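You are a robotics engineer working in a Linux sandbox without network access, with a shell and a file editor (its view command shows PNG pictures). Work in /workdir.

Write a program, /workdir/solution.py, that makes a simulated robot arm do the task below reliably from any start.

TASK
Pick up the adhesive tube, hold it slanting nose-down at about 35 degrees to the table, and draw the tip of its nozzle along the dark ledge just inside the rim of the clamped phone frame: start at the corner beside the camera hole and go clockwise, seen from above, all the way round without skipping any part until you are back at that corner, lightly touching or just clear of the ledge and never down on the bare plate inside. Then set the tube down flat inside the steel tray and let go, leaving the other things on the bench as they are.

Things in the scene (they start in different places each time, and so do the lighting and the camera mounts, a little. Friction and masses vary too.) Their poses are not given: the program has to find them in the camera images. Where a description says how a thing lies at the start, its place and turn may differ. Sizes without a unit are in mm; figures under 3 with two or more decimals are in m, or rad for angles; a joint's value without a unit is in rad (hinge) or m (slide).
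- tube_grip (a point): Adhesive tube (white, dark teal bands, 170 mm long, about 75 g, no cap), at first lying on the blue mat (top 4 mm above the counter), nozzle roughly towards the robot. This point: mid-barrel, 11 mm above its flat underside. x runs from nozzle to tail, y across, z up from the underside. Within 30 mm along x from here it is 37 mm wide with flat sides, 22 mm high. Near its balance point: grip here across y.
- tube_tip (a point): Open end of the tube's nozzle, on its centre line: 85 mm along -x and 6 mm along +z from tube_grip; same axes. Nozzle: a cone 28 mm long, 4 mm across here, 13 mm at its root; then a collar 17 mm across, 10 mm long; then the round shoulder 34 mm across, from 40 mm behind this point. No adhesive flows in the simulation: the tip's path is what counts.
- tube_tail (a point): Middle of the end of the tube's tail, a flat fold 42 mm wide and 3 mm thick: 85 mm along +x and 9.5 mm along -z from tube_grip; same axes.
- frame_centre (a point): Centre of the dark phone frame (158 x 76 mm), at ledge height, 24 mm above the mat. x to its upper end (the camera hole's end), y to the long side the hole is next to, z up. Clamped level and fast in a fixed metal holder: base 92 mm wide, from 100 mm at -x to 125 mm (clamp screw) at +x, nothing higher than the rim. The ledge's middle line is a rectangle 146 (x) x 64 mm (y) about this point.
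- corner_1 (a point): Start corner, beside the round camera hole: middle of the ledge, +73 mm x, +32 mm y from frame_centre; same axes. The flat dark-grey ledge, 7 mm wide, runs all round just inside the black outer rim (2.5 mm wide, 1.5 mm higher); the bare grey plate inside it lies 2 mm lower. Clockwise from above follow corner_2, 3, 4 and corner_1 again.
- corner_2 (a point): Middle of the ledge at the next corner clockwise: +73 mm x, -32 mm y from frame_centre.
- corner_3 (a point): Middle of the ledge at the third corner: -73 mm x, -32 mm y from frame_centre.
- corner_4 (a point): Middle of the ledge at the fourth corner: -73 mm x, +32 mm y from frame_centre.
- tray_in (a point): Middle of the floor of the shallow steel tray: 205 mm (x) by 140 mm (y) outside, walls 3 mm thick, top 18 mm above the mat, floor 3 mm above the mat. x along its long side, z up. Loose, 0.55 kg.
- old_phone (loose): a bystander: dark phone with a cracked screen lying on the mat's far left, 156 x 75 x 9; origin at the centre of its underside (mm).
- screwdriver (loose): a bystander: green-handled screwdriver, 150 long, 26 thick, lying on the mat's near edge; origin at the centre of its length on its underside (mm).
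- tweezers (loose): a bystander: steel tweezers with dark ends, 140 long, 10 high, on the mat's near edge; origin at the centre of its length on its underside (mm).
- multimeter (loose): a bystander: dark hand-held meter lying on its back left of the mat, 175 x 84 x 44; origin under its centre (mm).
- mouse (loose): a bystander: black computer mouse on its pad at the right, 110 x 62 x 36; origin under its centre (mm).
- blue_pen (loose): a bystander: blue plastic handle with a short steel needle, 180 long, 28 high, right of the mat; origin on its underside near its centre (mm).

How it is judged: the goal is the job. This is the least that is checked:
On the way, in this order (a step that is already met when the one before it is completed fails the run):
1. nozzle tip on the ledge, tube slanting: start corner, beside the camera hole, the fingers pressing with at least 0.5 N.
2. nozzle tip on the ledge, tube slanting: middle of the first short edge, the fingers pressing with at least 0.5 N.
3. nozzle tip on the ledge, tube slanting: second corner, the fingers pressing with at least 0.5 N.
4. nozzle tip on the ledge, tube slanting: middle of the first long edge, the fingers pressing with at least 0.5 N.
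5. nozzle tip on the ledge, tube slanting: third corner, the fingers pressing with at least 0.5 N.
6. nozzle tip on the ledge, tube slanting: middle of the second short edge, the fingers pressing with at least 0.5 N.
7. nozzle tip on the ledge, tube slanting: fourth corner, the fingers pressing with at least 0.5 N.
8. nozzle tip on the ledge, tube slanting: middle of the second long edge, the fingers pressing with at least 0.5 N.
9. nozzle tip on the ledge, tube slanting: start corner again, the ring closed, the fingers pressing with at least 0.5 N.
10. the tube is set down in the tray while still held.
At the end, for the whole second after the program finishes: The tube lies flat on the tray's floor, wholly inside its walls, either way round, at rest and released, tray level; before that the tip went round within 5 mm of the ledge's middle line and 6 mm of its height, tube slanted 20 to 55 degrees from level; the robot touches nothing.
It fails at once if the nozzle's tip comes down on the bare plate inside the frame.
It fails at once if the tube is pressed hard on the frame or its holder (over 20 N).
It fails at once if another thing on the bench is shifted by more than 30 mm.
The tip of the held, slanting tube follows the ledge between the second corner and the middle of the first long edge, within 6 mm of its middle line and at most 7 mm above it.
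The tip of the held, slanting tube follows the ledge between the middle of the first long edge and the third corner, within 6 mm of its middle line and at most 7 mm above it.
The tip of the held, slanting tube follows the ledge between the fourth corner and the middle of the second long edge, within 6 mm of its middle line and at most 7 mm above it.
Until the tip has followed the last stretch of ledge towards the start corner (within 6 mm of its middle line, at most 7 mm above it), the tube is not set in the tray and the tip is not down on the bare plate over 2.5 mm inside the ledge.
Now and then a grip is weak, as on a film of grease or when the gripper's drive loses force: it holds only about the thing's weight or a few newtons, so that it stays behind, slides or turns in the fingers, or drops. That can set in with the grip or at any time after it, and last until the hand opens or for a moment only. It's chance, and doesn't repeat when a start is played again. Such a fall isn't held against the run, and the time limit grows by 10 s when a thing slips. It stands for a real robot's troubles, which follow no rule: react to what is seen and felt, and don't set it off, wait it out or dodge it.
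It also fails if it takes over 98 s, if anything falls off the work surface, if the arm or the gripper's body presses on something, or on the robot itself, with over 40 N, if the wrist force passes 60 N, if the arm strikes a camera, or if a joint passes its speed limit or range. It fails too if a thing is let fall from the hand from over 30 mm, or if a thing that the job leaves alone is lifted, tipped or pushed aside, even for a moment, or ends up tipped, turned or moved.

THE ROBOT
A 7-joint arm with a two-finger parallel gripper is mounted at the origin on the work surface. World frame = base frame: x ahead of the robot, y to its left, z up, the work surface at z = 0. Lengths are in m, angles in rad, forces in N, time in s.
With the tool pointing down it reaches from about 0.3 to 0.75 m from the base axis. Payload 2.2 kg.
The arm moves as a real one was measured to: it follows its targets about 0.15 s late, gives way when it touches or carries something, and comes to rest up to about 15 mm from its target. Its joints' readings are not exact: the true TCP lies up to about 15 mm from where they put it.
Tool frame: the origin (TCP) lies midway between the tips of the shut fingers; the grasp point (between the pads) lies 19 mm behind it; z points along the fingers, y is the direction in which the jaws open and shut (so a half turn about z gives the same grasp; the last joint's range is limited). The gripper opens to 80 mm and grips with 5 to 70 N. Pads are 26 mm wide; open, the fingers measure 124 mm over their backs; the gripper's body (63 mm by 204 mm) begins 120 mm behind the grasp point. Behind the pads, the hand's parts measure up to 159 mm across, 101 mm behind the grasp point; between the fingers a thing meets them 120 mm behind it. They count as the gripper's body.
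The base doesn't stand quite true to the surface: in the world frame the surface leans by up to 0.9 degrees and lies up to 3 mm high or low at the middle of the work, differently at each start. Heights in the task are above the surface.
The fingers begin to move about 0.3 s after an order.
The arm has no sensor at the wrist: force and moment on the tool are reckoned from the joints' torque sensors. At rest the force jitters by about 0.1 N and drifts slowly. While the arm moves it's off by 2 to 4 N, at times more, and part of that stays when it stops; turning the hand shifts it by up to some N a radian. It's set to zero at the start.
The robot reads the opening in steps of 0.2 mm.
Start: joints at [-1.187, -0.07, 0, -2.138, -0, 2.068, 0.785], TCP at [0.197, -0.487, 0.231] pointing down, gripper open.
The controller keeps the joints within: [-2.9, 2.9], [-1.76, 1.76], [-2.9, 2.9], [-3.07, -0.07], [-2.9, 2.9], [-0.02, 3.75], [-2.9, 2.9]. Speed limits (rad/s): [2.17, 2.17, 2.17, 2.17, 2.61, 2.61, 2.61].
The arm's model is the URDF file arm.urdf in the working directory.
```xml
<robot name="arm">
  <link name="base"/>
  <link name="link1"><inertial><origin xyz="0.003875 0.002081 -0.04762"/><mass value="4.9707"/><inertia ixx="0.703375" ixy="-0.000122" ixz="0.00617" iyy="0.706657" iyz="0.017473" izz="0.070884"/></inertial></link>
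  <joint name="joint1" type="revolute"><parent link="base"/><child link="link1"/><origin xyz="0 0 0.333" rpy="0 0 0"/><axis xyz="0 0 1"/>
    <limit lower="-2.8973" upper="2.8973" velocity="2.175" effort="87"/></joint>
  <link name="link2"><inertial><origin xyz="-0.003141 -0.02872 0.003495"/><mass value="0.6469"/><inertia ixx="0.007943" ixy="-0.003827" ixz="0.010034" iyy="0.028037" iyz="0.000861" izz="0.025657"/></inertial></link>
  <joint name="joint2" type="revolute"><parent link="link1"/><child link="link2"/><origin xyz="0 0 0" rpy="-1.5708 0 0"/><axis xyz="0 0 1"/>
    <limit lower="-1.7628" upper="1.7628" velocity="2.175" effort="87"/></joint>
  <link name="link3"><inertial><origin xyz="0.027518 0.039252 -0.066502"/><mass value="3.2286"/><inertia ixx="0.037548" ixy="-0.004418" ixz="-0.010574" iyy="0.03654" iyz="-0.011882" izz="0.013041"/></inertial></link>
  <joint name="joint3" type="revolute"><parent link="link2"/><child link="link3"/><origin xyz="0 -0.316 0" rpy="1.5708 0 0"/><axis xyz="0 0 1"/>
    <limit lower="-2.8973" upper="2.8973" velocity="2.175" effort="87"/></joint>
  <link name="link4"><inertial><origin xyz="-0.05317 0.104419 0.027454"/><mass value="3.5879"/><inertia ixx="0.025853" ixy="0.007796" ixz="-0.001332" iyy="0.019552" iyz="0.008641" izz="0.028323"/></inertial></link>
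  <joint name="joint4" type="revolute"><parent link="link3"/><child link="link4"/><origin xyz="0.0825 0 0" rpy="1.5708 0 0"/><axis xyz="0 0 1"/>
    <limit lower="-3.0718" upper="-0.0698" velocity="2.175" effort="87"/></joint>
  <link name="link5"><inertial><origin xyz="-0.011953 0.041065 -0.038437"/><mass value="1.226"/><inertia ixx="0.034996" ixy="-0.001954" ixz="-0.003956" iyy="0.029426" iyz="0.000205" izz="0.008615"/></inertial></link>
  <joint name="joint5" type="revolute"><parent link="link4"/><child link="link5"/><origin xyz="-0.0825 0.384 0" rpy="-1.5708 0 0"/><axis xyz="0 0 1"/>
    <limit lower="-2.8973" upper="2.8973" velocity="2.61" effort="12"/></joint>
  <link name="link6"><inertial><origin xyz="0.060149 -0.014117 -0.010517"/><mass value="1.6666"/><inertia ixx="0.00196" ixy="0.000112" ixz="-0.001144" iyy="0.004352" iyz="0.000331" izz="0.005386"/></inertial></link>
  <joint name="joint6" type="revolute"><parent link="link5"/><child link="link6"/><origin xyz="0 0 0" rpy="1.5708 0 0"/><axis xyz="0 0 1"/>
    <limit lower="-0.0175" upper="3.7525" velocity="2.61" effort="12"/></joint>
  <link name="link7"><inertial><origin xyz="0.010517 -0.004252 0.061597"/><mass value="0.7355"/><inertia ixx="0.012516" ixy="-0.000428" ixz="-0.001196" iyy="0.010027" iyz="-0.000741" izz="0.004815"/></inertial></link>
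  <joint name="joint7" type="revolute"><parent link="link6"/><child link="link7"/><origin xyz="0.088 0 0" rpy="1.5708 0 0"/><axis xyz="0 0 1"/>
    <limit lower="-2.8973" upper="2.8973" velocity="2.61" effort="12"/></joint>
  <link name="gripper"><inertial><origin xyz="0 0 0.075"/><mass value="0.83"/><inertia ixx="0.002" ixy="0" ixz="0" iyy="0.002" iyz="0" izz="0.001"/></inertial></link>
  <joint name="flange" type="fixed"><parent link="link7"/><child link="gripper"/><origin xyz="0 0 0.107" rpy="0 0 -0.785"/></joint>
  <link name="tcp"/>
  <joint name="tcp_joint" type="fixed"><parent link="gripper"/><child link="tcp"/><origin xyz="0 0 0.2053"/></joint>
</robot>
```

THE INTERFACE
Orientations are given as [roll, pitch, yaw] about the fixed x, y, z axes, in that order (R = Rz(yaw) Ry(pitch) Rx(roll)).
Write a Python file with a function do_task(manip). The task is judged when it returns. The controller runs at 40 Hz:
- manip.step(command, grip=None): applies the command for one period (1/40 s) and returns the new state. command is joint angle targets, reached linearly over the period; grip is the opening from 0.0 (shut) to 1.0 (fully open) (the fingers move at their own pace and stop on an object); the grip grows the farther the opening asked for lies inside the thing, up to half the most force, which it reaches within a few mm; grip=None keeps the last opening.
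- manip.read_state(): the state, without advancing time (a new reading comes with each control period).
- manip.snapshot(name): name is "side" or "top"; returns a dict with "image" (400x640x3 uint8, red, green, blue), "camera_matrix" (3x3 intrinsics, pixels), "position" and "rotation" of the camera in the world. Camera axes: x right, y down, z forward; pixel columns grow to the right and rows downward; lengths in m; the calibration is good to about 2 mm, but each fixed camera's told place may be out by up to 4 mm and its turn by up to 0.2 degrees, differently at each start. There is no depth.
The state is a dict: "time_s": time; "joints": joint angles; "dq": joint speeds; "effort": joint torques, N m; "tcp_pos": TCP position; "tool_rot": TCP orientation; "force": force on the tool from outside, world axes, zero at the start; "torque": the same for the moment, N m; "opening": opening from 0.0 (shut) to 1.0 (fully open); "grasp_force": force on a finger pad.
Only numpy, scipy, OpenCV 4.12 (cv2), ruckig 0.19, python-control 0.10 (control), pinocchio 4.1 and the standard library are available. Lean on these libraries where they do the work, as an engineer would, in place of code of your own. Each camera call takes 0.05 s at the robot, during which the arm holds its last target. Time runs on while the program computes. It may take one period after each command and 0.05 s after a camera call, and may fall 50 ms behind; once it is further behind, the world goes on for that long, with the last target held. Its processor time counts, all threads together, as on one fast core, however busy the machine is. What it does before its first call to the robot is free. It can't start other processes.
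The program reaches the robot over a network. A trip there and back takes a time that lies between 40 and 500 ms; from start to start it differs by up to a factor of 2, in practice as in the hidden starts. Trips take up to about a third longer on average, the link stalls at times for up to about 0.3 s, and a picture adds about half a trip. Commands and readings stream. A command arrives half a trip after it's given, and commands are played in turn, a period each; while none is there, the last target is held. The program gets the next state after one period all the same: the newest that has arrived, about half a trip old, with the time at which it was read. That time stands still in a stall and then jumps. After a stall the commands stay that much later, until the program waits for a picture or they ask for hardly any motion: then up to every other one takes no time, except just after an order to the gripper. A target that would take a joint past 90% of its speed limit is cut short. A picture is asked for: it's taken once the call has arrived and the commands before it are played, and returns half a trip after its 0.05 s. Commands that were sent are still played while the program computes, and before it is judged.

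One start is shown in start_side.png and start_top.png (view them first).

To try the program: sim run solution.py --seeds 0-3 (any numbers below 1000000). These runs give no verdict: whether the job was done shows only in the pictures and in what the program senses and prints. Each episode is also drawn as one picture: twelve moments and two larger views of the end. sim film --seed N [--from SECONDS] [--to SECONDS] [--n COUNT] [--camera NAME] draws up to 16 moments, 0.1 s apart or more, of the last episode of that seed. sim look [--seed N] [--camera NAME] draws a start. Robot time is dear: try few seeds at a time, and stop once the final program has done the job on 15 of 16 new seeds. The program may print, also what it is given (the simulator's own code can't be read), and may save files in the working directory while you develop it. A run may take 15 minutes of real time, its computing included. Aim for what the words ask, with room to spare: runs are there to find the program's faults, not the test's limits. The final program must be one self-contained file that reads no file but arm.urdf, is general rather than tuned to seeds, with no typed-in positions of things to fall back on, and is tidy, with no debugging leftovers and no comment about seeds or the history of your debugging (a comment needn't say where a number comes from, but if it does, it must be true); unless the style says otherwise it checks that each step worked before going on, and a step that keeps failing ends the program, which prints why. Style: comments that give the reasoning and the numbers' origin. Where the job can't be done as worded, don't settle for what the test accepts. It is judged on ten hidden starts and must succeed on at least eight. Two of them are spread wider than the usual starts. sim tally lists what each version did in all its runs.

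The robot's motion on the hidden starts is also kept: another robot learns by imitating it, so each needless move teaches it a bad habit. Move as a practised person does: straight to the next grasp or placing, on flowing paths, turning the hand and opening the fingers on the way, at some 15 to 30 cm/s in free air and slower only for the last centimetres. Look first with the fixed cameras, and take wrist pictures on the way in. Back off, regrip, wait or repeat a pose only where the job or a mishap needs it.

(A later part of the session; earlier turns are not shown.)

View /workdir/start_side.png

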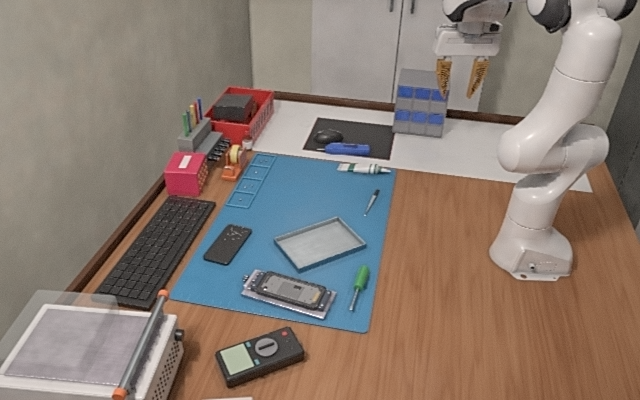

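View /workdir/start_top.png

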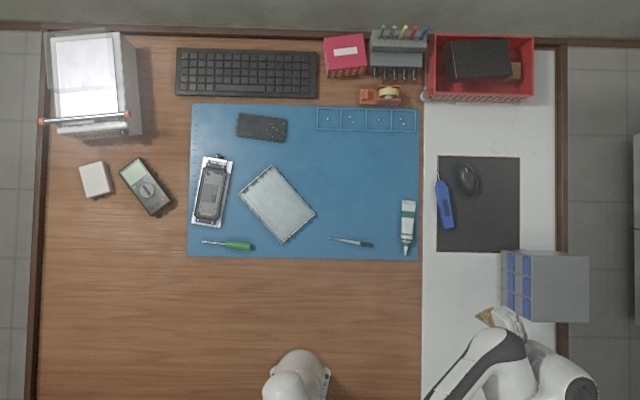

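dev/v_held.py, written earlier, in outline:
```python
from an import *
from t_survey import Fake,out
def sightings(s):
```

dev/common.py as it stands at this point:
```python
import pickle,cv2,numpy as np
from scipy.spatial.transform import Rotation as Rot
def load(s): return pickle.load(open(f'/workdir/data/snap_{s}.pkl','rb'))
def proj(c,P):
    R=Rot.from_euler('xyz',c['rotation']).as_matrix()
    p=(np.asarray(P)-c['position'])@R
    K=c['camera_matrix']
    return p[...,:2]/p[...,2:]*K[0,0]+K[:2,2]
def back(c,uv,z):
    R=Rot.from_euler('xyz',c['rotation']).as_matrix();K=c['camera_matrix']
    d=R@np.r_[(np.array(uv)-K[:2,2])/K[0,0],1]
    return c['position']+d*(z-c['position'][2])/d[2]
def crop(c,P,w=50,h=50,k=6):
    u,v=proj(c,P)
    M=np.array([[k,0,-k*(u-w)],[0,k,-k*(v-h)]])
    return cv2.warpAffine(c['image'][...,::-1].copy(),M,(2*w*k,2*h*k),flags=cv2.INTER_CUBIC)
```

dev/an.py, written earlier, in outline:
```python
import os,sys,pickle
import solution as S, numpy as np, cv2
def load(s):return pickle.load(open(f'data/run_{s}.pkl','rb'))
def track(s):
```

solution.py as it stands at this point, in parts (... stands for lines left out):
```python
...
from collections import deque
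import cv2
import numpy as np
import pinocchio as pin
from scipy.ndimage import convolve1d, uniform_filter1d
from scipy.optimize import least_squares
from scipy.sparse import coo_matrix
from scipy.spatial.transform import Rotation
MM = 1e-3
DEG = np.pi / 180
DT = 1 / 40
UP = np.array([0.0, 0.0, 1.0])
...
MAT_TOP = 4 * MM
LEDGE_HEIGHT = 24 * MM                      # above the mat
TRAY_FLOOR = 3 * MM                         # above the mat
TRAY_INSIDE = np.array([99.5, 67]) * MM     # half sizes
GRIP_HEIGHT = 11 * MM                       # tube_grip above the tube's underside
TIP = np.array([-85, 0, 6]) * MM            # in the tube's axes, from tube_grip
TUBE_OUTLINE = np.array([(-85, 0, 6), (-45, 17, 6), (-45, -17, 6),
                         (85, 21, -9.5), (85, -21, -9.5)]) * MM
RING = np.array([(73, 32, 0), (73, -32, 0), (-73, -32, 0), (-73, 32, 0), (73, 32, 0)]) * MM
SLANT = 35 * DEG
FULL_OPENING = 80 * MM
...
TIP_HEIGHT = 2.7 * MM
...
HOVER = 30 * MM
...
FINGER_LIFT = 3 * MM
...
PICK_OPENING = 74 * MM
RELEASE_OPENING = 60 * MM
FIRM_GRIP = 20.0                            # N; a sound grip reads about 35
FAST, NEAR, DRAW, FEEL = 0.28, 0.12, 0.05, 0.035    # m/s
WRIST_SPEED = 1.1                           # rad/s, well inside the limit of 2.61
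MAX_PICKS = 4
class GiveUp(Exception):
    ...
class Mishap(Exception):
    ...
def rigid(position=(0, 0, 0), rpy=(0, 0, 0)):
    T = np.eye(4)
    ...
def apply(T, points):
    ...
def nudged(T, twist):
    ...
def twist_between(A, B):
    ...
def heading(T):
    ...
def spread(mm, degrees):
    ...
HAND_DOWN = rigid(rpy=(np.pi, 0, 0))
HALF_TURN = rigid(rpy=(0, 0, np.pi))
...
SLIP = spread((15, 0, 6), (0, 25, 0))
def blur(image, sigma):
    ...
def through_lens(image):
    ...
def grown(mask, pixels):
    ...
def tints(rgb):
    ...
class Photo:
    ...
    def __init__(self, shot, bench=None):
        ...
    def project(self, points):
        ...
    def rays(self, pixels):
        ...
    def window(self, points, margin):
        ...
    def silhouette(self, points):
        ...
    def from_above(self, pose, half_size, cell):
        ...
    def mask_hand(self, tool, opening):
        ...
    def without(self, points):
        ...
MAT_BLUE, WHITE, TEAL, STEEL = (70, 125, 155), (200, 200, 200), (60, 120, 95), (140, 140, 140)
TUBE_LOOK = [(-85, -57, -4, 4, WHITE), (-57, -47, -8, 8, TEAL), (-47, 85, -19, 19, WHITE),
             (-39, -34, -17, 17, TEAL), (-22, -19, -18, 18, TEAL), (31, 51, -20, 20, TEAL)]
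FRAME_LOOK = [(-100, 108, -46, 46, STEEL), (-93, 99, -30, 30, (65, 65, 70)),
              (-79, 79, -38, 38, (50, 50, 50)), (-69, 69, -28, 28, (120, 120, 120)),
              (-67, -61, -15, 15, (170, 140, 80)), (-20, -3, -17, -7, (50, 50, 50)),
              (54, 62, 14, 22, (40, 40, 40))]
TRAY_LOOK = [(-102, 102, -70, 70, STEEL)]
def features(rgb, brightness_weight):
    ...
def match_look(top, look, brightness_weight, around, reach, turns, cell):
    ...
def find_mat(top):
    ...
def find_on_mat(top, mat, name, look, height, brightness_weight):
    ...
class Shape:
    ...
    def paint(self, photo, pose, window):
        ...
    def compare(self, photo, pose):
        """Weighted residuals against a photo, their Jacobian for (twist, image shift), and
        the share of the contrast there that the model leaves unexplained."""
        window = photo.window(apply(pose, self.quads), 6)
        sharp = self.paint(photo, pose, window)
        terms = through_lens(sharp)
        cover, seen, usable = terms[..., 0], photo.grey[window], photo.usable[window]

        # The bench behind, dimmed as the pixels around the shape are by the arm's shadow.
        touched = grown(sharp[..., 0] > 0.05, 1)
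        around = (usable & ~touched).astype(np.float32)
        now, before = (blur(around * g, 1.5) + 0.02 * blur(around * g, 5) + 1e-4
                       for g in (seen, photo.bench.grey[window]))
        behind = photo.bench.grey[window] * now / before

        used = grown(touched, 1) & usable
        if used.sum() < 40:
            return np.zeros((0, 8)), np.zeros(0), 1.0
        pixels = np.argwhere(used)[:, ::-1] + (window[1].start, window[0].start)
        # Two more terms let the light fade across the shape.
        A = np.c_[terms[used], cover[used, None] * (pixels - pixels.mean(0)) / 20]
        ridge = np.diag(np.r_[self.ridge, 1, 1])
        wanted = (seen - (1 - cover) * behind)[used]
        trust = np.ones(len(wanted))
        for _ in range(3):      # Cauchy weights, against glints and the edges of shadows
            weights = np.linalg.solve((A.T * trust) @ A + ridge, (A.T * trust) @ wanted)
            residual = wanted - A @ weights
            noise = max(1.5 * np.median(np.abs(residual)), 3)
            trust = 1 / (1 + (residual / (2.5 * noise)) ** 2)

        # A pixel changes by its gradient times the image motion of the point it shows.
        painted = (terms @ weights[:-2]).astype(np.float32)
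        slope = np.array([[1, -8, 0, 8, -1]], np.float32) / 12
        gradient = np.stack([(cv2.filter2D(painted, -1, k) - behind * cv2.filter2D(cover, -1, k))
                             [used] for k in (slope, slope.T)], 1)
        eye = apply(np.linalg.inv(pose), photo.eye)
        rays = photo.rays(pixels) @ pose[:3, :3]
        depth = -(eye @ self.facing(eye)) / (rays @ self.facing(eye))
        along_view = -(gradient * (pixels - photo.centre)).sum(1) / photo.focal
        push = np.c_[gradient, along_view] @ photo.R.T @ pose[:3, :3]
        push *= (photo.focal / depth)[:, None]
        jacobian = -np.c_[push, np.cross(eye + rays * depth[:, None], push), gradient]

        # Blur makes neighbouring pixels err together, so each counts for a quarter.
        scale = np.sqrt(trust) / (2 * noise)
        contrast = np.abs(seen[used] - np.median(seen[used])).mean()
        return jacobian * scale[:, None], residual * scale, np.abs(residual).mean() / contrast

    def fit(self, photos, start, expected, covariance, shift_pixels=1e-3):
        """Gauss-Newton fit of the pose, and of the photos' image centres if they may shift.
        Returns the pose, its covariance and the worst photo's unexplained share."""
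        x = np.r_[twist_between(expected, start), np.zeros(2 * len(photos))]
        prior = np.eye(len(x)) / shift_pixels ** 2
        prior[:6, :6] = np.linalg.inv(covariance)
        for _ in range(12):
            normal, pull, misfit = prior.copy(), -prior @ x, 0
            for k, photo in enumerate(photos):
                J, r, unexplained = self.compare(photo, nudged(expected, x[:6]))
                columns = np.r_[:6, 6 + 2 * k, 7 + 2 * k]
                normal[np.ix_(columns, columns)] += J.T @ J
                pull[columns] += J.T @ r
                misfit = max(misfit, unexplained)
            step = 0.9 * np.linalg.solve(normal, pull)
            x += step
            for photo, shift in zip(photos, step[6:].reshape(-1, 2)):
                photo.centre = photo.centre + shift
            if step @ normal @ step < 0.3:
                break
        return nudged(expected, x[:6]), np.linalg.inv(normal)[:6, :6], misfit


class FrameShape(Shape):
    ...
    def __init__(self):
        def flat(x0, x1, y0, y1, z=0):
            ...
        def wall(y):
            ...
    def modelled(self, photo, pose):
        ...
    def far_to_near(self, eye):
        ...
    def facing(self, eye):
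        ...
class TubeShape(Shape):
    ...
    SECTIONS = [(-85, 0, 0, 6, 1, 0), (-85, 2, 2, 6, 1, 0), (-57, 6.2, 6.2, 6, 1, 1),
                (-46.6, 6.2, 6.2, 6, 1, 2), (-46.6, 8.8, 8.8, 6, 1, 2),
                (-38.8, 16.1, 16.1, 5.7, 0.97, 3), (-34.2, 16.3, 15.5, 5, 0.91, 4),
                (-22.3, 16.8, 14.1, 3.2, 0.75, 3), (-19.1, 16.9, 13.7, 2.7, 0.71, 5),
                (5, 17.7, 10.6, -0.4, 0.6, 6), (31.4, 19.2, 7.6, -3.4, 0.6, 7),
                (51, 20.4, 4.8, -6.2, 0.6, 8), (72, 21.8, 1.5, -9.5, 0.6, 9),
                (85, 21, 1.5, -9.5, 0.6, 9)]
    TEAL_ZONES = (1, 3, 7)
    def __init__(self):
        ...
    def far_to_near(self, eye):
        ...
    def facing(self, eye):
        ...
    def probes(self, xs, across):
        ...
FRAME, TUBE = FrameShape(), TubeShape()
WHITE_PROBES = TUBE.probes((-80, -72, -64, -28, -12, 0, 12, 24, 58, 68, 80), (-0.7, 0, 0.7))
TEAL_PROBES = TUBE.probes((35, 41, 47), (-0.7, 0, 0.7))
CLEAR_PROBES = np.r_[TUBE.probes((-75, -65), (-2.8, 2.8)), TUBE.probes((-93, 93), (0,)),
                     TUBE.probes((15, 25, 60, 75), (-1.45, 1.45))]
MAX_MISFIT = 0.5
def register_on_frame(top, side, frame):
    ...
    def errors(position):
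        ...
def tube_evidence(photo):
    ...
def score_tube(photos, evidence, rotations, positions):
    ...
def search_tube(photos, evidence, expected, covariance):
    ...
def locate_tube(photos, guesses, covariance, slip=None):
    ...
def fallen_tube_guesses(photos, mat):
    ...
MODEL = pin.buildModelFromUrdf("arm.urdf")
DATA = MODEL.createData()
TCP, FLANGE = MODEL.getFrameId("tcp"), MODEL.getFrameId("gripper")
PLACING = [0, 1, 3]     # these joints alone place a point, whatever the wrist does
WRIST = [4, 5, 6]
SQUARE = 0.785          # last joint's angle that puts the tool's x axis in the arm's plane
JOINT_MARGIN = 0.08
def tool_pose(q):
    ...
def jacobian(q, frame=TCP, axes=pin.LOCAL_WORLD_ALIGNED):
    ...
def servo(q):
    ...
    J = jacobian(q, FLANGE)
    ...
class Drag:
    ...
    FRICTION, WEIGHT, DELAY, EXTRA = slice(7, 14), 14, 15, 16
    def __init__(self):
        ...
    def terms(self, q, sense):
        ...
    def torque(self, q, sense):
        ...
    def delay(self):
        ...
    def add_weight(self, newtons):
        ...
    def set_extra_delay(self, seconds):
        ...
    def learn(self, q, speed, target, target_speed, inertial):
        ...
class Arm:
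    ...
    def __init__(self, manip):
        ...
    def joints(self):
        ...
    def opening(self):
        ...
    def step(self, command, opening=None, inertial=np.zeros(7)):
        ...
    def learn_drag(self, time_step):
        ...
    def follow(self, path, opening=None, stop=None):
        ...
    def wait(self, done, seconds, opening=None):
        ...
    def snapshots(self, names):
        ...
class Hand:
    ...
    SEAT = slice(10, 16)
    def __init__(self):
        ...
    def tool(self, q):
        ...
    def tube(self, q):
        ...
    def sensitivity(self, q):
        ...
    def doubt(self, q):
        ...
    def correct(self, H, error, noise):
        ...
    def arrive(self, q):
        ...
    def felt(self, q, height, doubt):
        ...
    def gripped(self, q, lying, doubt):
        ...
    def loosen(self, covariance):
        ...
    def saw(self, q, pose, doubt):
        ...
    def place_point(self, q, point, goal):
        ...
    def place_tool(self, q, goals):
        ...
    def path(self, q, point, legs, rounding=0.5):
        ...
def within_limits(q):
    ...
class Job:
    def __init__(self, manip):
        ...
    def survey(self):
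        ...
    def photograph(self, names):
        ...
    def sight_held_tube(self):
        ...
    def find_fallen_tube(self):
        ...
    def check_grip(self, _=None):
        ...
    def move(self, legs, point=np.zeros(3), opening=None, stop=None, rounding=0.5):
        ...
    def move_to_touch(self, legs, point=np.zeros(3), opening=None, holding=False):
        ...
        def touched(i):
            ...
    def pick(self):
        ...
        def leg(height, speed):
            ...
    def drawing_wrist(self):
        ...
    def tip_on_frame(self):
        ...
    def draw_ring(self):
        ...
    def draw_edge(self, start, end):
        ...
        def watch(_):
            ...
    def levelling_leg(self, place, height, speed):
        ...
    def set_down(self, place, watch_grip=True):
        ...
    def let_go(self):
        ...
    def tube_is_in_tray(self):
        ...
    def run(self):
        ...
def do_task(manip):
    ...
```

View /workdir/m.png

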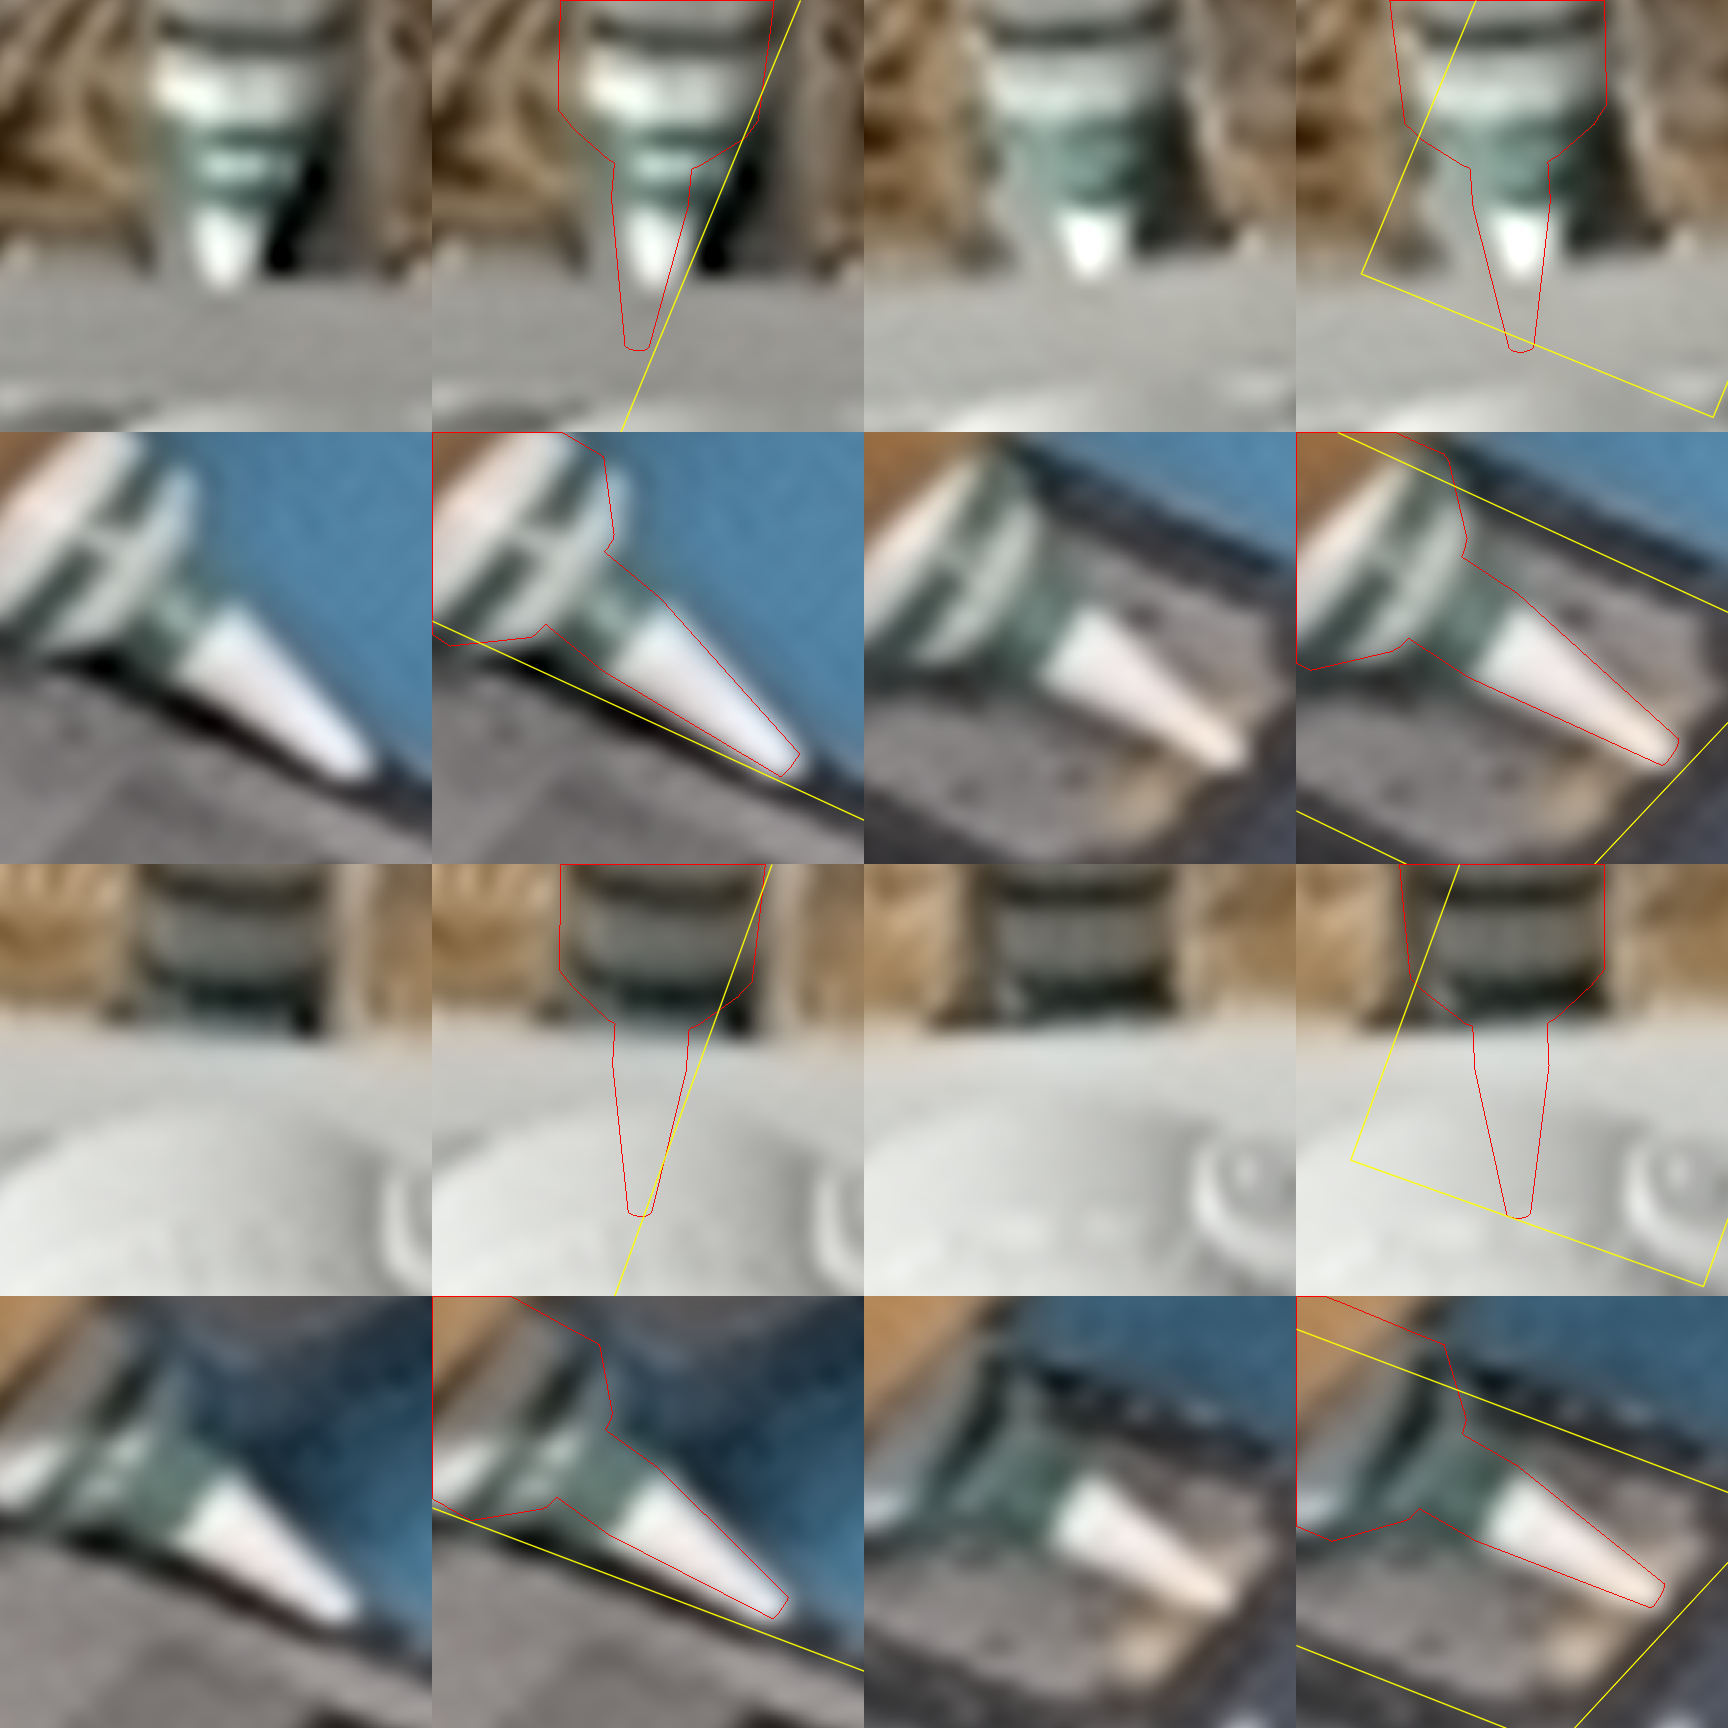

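```bash
cd /workdir; cp data/run_0.pkl data/run_910.pkl; cp data/run_2.pkl data/run_912.pkl; python3 - <<'E'
s=open('solution.py').read()
s=s.replace('''        jacobian = -np.c_[push, np.cross(eye + rays * depth[:, None], push), gradient]
''','''        outward = pixels - photo.project(pose[:3, 3])
        jacobian = -np.c_[push, np.cross(eye + rays * depth[:, None], push), gradient,
                          (gradient * outward).sum(1), (gradient * outward[:, ::-1]) @ (1, -1)]
''')
s=s.replace("np.zeros((0, 8))","np.zeros((0, 10))")
s=s.replace("their Jacobian for (twist, image shift), and\n        the share","their Jacobian for (twist, image shift, image\n        scale, image turn), and the share")
s=s.replace('''                columns = np.r_[:6, 6 + 2 * k, 7 + 2 * k]
''','''                # Leave out what a slight error of scale (0.8%) or of the camera's turn (0.15
                # degrees) could explain: apparent size is no measure of distance here.
                J, slack = J[:, :8], J[:, 8:] * (0.008, 0.15 * DEG)
                J_clean = J - slack @ np.linalg.solve(slack.T @ slack + np.eye(2), slack.T @ J)
                columns = np.r_[:6, 6 + 2 * k, 7 + 2 * k]
''').replace("+= J.T @ J\n","+= J_clean.T @ J\n").replace("+= J.T @ r\n","+= J_clean.T @ r\n")
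open('solution.py','w').write(s)
E
cat > dev/cal2.py <<'E'
from v_held import *
from common import load as snapload
from multiprocessing import Pool
import copy
np.set_printoptions(precision=2)
ON={900:[6.2,5.9,6.1,6.3],901:[2.6,3.3,4.1,3.5],902:[7.5,5.6,7.2,7.2],903:[6.5,7,6.7,5.9],904:[4.9,5,5.3,4.5],905:[5,4.2,5.8,6],906:[6,5.3,5.1,5.6],907:[6.3,4.6,5.3,4.7]}
CASES=[];TR=[]
for s in list(ON)+[910,912]:
    j,R=sightings(s);L,J=load(s)
    for i,(ph,e) in enumerate(R):
        if len(ph)==2:CASES.append((ph,e[2]))
    if s in ON:
        for k,i in enumerate((1,3,5,7) if s<902 else (1,2,3,4)):
            e=R[i][1];TR.append((s,R[i][0],e[5],j.frame,ON[s][k]-S.apply(np.linalg.inv(J['frame'])@e[5],S.TIP)[2]*1e3))
for s in range(0,24):
    d=snapload(s);j=S.Job(Fake(d));j.survey();CASES.append(([S.Photo(d[n],j.bench[n]) for n in j.bench],j.lying[0]))
S0=np.array(S.TubeShape.SECTIONS,float);S0[2:4,1:3]=6.2
def build(sec):
    t=S.TubeShape.__new__(S.TubeShape);t.SECTIONS=[tuple(r[:5])+(int(r[5]),) for r in sec];t.__init__();return t
def ev1(a):
    i,sec=a;s,ph,T,fr,dz=TR[i];r=build(sec).fit(ph,T,T,S.spread((10,10,10),(1,5,5)))[0]
    return np.r_[S.apply(np.linalg.inv(fr)@r,S.TIP)[2]*1e3+dz,(S.apply(r,S.TIP)-S.apply(T,S.TIP))*1e3]
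def evaluate(pool,sec):
    o=np.array(pool.map(ev1,[(i,sec) for i in range(len(TR))]));h=o[:,0].reshape(-1,4)
    print('contact mean %.2f sd %.2f within %.2f'%(h.mean(),h.std(),h.std(1,ddof=1).mean()),h.mean(1),'tip moved',o[:,1:].mean(0),flush=True);return h
if __name__=='__main__':
    sec=np.array([(-85,0,0,6,1,0),(-85,2,2,6,1,0),(-57,6.3,6.3,6,1,1),(-56.9,8,8,6,1,1),(-47,8,8,6,1,2),(-43,14,14,6,1,2),*S0[5:]],float)
    D=[]
    def d(rows,cols,sg):
        m=np.zeros_like(sec)
        for r in rows:m[r,cols]=1
        D.append((m,sg))
    d([2,3],[0],2);d([1],[1,2],.5);d([2],[1,2],1);d([3,4],[1,2],1);d([4],[0],2);d([5],[1,2],2)
    for r in range(6,len(sec)):
        if sec[r,0] not in(5,72):d([r],[0],2)
        d([r],[1],1);d([r],[2],1);d([r],[3],.7)
    m=np.zeros_like(sec);m[8:,4]=.15;D.append((m,2))
    def one(a):
        i,sec=a;ph,T=CASES[i];t=build(sec);C=S.spread((10,10,10),(1.5,5,5));T=t.fit(ph,T,T,C)[0]
        n=len(D);A=np.zeros((14+n,)*2);b=np.zeros(14+n)
        for k,p in enumerate(ph):
            win=p.window(S.apply(T,t.quads),6);I=p.grey[win];us=p.usable[win];sh=t.paint(p,T,win);touched=S.grown(sh[...,0]>.05,1);used=S.grown(touched,1)&us
            J,r,_=t.compare(p,T)
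            ar=(us&~touched).astype(np.float32);now,bef=(S.blur(ar*g,1.5)+.02*S.blur(ar*g,5)+1e-4 for g in(I,p.bench.grey[win]));B=p.bench.grey[win]*now/bef
            px=np.argwhere(used)[:,::-1].astype(float)
            def f(t,w):
                L=S.through_lens(t.paint(p,T,win));Aa=np.c_[L[used],L[...,0][used,None]*(px-px.mean(0))/20];y=(I-(1-L[...,0])*B)[used]
                return y-Aa@np.linalg.solve((Aa.T*w)@Aa+np.diag(np.r_[t.ridge,1,1]),(Aa.T*w)@y)
            w=np.ones(len(px))
            for _ in range(3):r0=f(t,w);no=max(1.5*np.median(np.abs(r0)),3);w=1/(1+(r0/2.5/no)**2)
            Jp=np.stack([(f(build(sec-.5*m),w)-f(build(sec+.5*m),w)) for m,_ in D],1)*(np.sqrt(w)/2/no)[:,None]
            JJ=np.c_[J,Jp];c=np.r_[:6,6+4*k:10+4*k,14:14+n];A[np.ix_(c,c)]+=JJ.T@JJ;b[c]+=JJ.T@r
        A[:6,:6]+=np.linalg.inv(C);A[6:14,6:14]+=np.diag(np.array([.1,.1,.003,.002]*2)**-2)
        K=A[14:,:14]@np.linalg.inv(A[:14,:14]);return A[14:,14:]-K@A[:14,14:],b[14:]-K@b[:14]
    x=np.zeros(len(D));base=sec.copy();pr=np.array([s for _,s in D],float)**-2*10
    with Pool(4) as pool:
        evaluate(pool,S0);evaluate(pool,sec)
        for it in range(4):
            o=pool.map(one,[(i,sec) for i in range(len(CASES))])
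            x+=np.linalg.solve(sum(a[0] for a in o)+np.diag(pr),sum(a[1] for a in o)-pr*x);sec=base+sum(v*m for v,(m,_) in zip(x,D));h=evaluate(pool,sec)
    print(sec,h);np.save('dev/sec.npy',sec)
E
export OMP_NUM_THREADS=1 OPENBLAS_NUM_THREADS=1; time python3 dev/cal2.py
```

```text
contact mean 5.11 sd 1.38 within 0.89 [5.43 3.07 6.43 6.68 4.58 5.37 4.87 4.45] tip moved [-0.   -0.51 -0.34]
contact mean 5.05 sd 1.43 within 0.90 [5.61 3.04 6.44 6.57 4.27 5.45 4.85 4.14] tip moved [ 0.07 -0.43 -0.41]
contact mean 4.85 sd 1.46 within 0.91 [5.5  2.75 6.01 6.51 4.14 5.42 4.57 3.89] tip moved [ 0.16 -0.61 -0.61]
contact mean 4.82 sd 1.47 within 0.95 [5.52 2.69 5.92 6.47 4.12 5.4  4.5  3.91] tip moved [ 0.15 -0.64 -0.64]
contact mean 4.78 sd 1.49 within 0.97 [5.49 2.55 5.82 6.48 4.12 5.38 4.5  3.91] tip moved [ 0.15 -0.68 -0.67]
contact mean 4.78 sd 1.48 within 0.98 [5.5  2.63 5.79 6.42 4.14 5.36 4.5  3.89] tip moved [ 0.12 -0.66 -0.68]
[[-85.     0.     0.     6.     1.     0.  ]
 [-85.     2.49   2.49   6.     1.     0.  ]
 [-56.52   6.37   6.37   6.     1.     1.  ]
 [-56.42   7.97   7.97   6.     1.     1.  ]
 [-47.32   7.97   7.97   6.     1.     2.  ]
 [-43.    13.55  13.55   6.     1.     2.  ]
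 [-39.24  16.2   16.23   5.79   0.97   3.  ]
 [-34.04  17.    15.86   4.96   0.91   4.  ]
 [-22.64  17.14  14.26   3.58   0.69   3.  ]
 [-18.73  17.07  12.94   2.54   0.65   5.  ]
 [  5.    17.96  10.75   0.38   0.54   6.  ]
 [ 31.53  19.39   7.82  -4.09   0.54   7.  ]
 [ 51.16  20.6    5.34  -6.81   0.54   8.  ]
 [ 72.    21.88   3.79  -9.43   0.54   9.  ]
 [ 85.3   21.1    2.27 -10.59   0.54   9.  ]] [[3.57 5.96 6.61 5.87]
 [3.06 2.09 2.35 3.04]
 [5.91 3.71 7.85 5.71]
 [6.32 7.08 6.41 5.85]
 [3.99 4.12 5.21 3.26]
 [4.07 4.25 6.96 6.17]
 [4.43 3.75 4.97 4.83]
 [4.36 3.2  5.18 2.83]]

real	1m17.524s
user	3m13.951s
sys	0m2.190s
```

```bash
cd /workdir; python3 - <<'E'
import sys;sys.path.insert(0,'dev')
from v_held import *
sec=np.load('dev/sec.npy');S.TubeShape.SECTIONS=[tuple(r[:5])+(int(r[5]),) for r in sec];S.TUBE=S.TubeShape()
rows=[]
def z(ph,X,K,w,T,fr):
    c=ph.project(X);w=np.array(w);o=c-w;M=np.array([[K,0,-K*o[0]],[0,K,-K*o[1]]])
    im=cv2.warpAffine(ph.rgb[...,::-1].copy(),M,tuple(2*w*K),flags=cv2.INTER_LANCZOS4);im=np.clip(255*(np.clip(im,0,999)/np.percentile(im,99))**.8,0,255).astype(np.uint8)
    Q=lambda X:np.rint((ph.project(X)-o)*K*16).astype(np.int32)
    if T is not None:
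        m=np.zeros(im.shape[:2],np.uint8)
        for q in Q(S.apply(T,S.TUBE.quads)):cv2.fillConvexPoly(m,q,1,shift=4)
        cv2.drawContours(im,cv2.findContours(m,cv2.RETR_LIST,1)[0],-1,(0,0,255))
    cv2.polylines(im,list(Q(S.apply(fr,S.FRAME.quads[[6,8,9]]))),True,(0,255,255),1,cv2.LINE_AA,4);return im
for s,i in ((901,5),(903,3),(904,3)):
    j,R=sightings(s);ph,e=R[i];T=S.TUBE.fit(ph,e[2],e[2],S.spread((10,10,10),(1,5,5)))[0]
    rows.append(np.hstack([z(j.bench['top'],j.frame[:3,3],10,(20,29),None,j.frame),z(ph[0],T[:3,3],10,(20,29),T,j.frame),z(j.bench['side'],j.frame[:3,3],10,(28,29),None,j.frame),z(ph[1],T[:3,3],10,(28,29),T,j.frame)]))
cv2.imwrite('m.png',np.vstack(rows))
E
```

View /workdir/m.png

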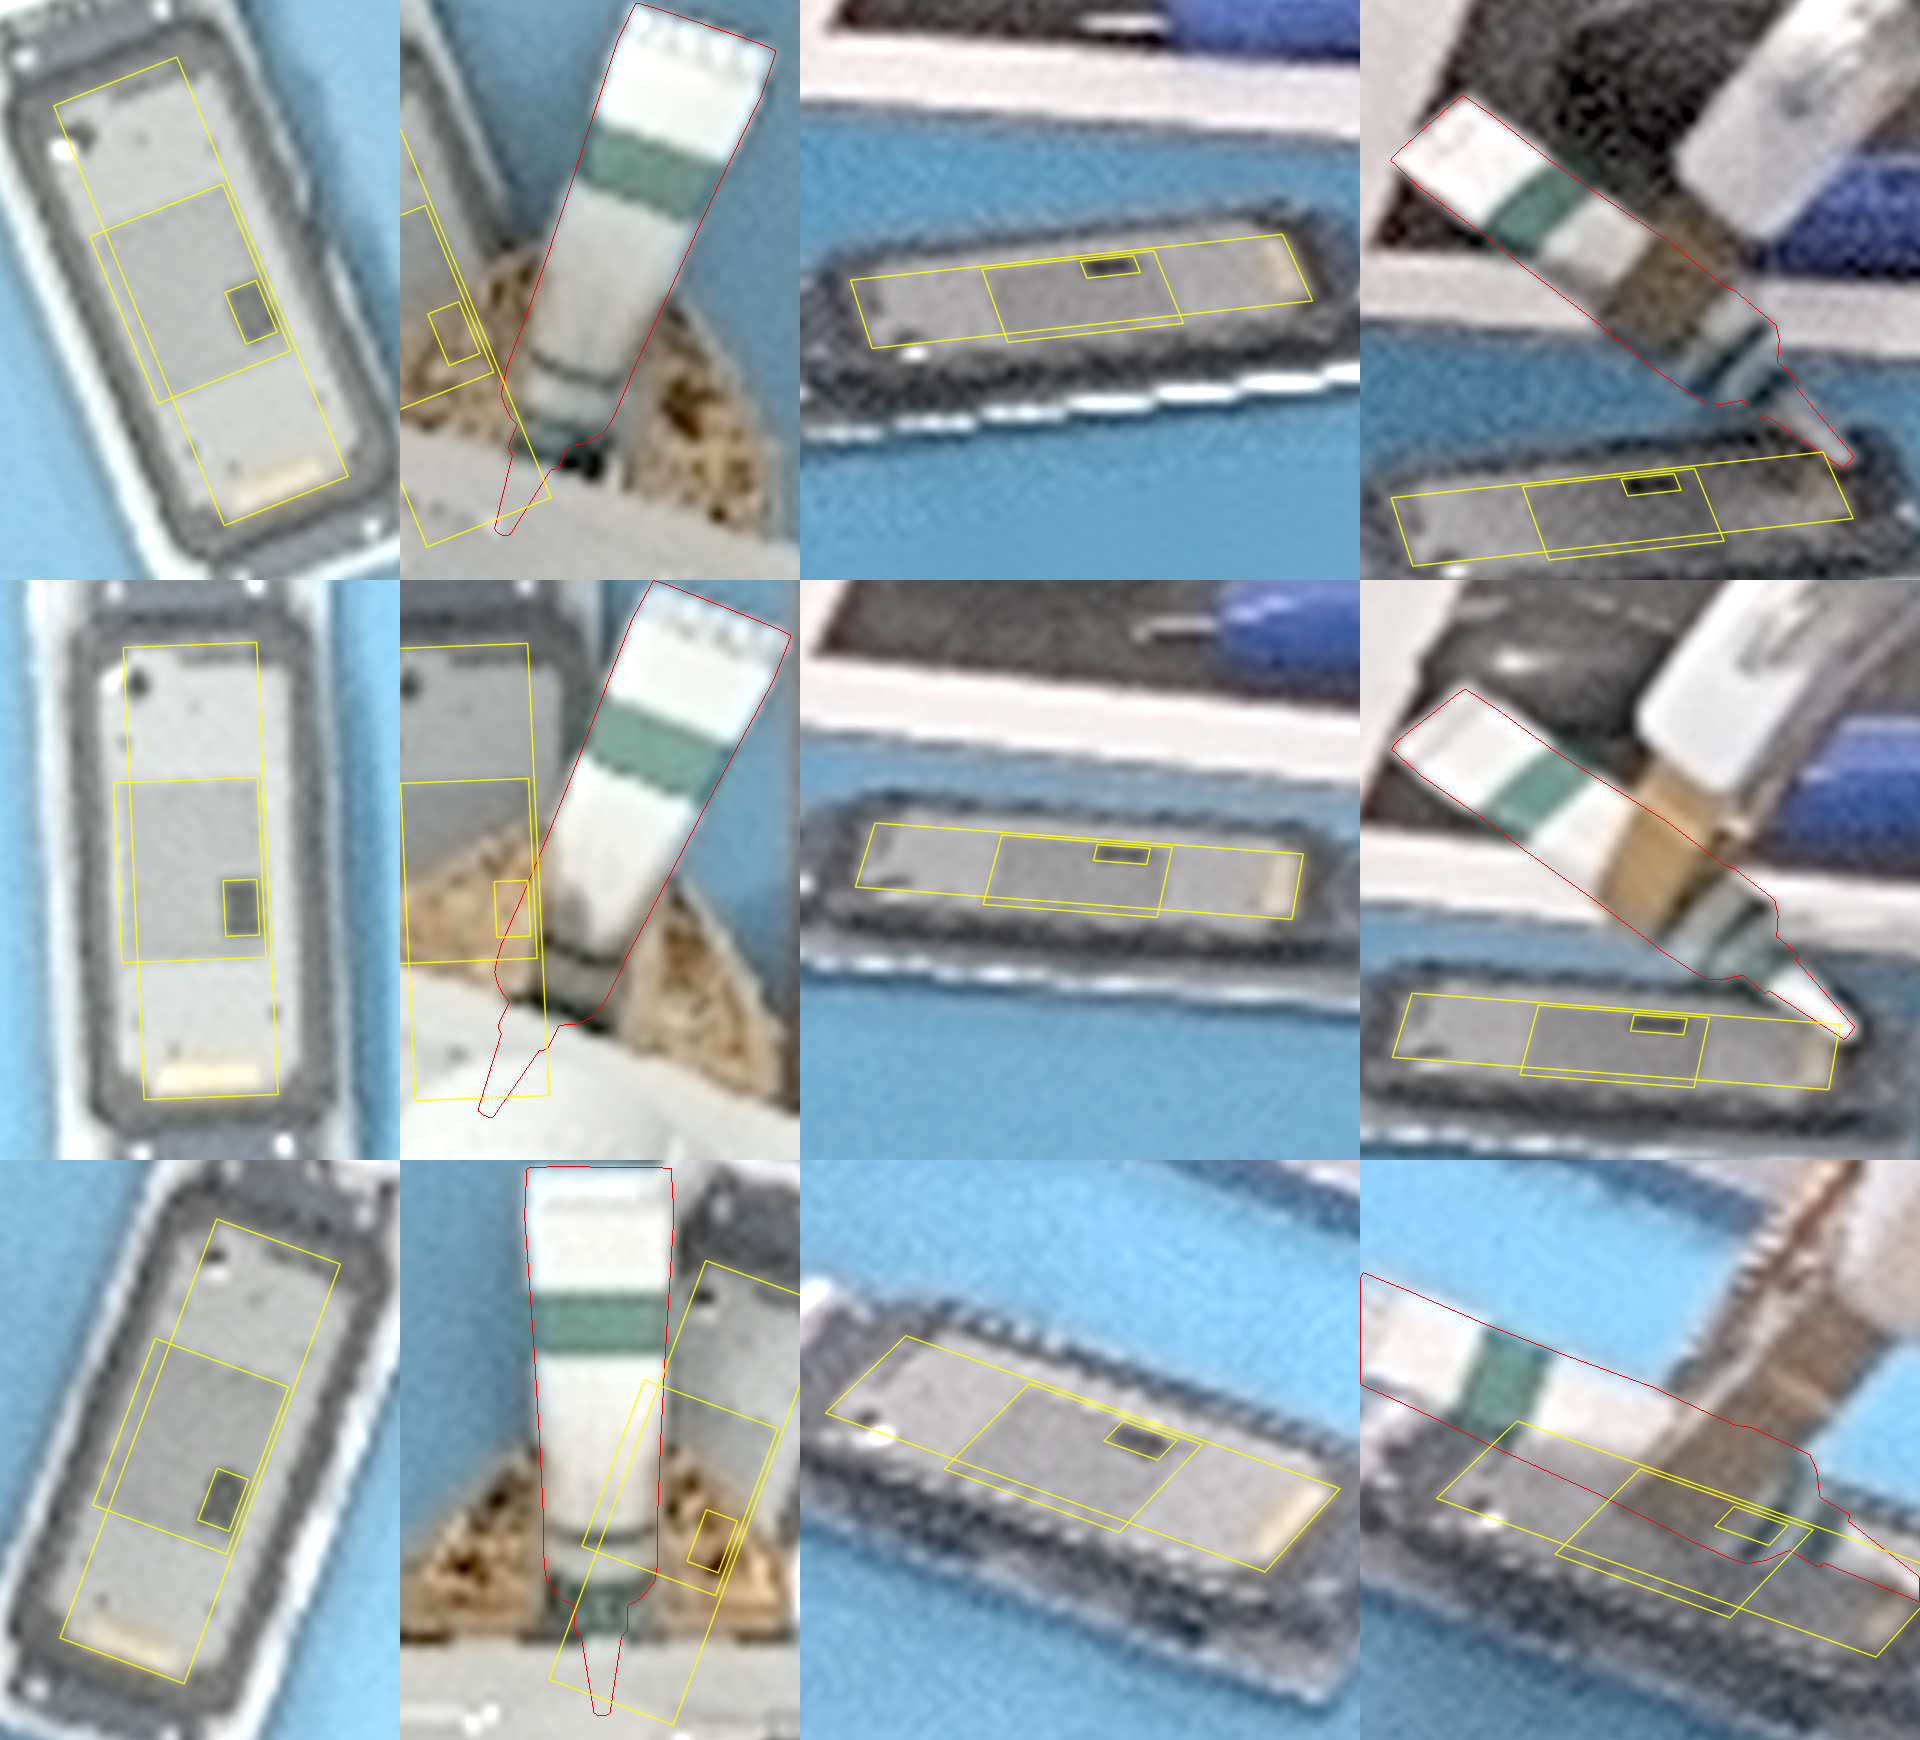

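```bash
cd /workdir; cat > dev/an_lag.py <<'E'
from an import *
import matplotlib; matplotlib.use('Agg'); import matplotlib.pyplot as plt
ss=range(902,908);f,a=plt.subplots(len(ss),4,figsize=(18,2.6*len(ss)),squeeze=False)
ON={902:[7.5,5.6,7.2,7.2],903:[6.5,7,6.7,5.9],904:[4.9,5,5.3,4.5],905:[5,4.2,5.8,6],906:[6,5.3,5.1,5.6],907:[6.3,4.6,5.3,4.7]}
for k,s in enumerate(ss):
    L,J=load(s);inv=np.linalg.inv(J['frame']);h=S.Hand()
    for i,e in enumerate(L):
        if e[0]=='probe':
            h.offsets,h.shift,h.seat=e[2:];n=e[1][0];path=L[i+1][1];d=L[i+1][2][15];st=[]
            for x in L[i+2:]:
                if x[0]!='step':break
                st.append(x)
            z=lambda q:S.apply(inv@h.tube(q),S.TIP)[2]*1e3
            t=np.array([x[1]['time_s'] for x in st]);zz=np.array([z(x[1]['joints']) for x in st]);clock=np.max(t-np.arange(len(t))*.025)+np.arange(len(t))*.025
            zr=np.interp(t-d,clock,[z(q) for q in path[:len(t)]])
            a[k,n].plot(zz,zz-zr,'.-');a[k,n].plot(zz,[x[1]['force'][2]-st[0][1]['force'][2] for x in st],'g',lw=.7);a[k,n].axvline(ON[s][n],c='r');a[k,n].set_xlim(1,10);a[k,n].grid()
plt.tight_layout();plt.savefig('m.png')
E
python3 dev/an_lag.py
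```

View /workdir/m.png

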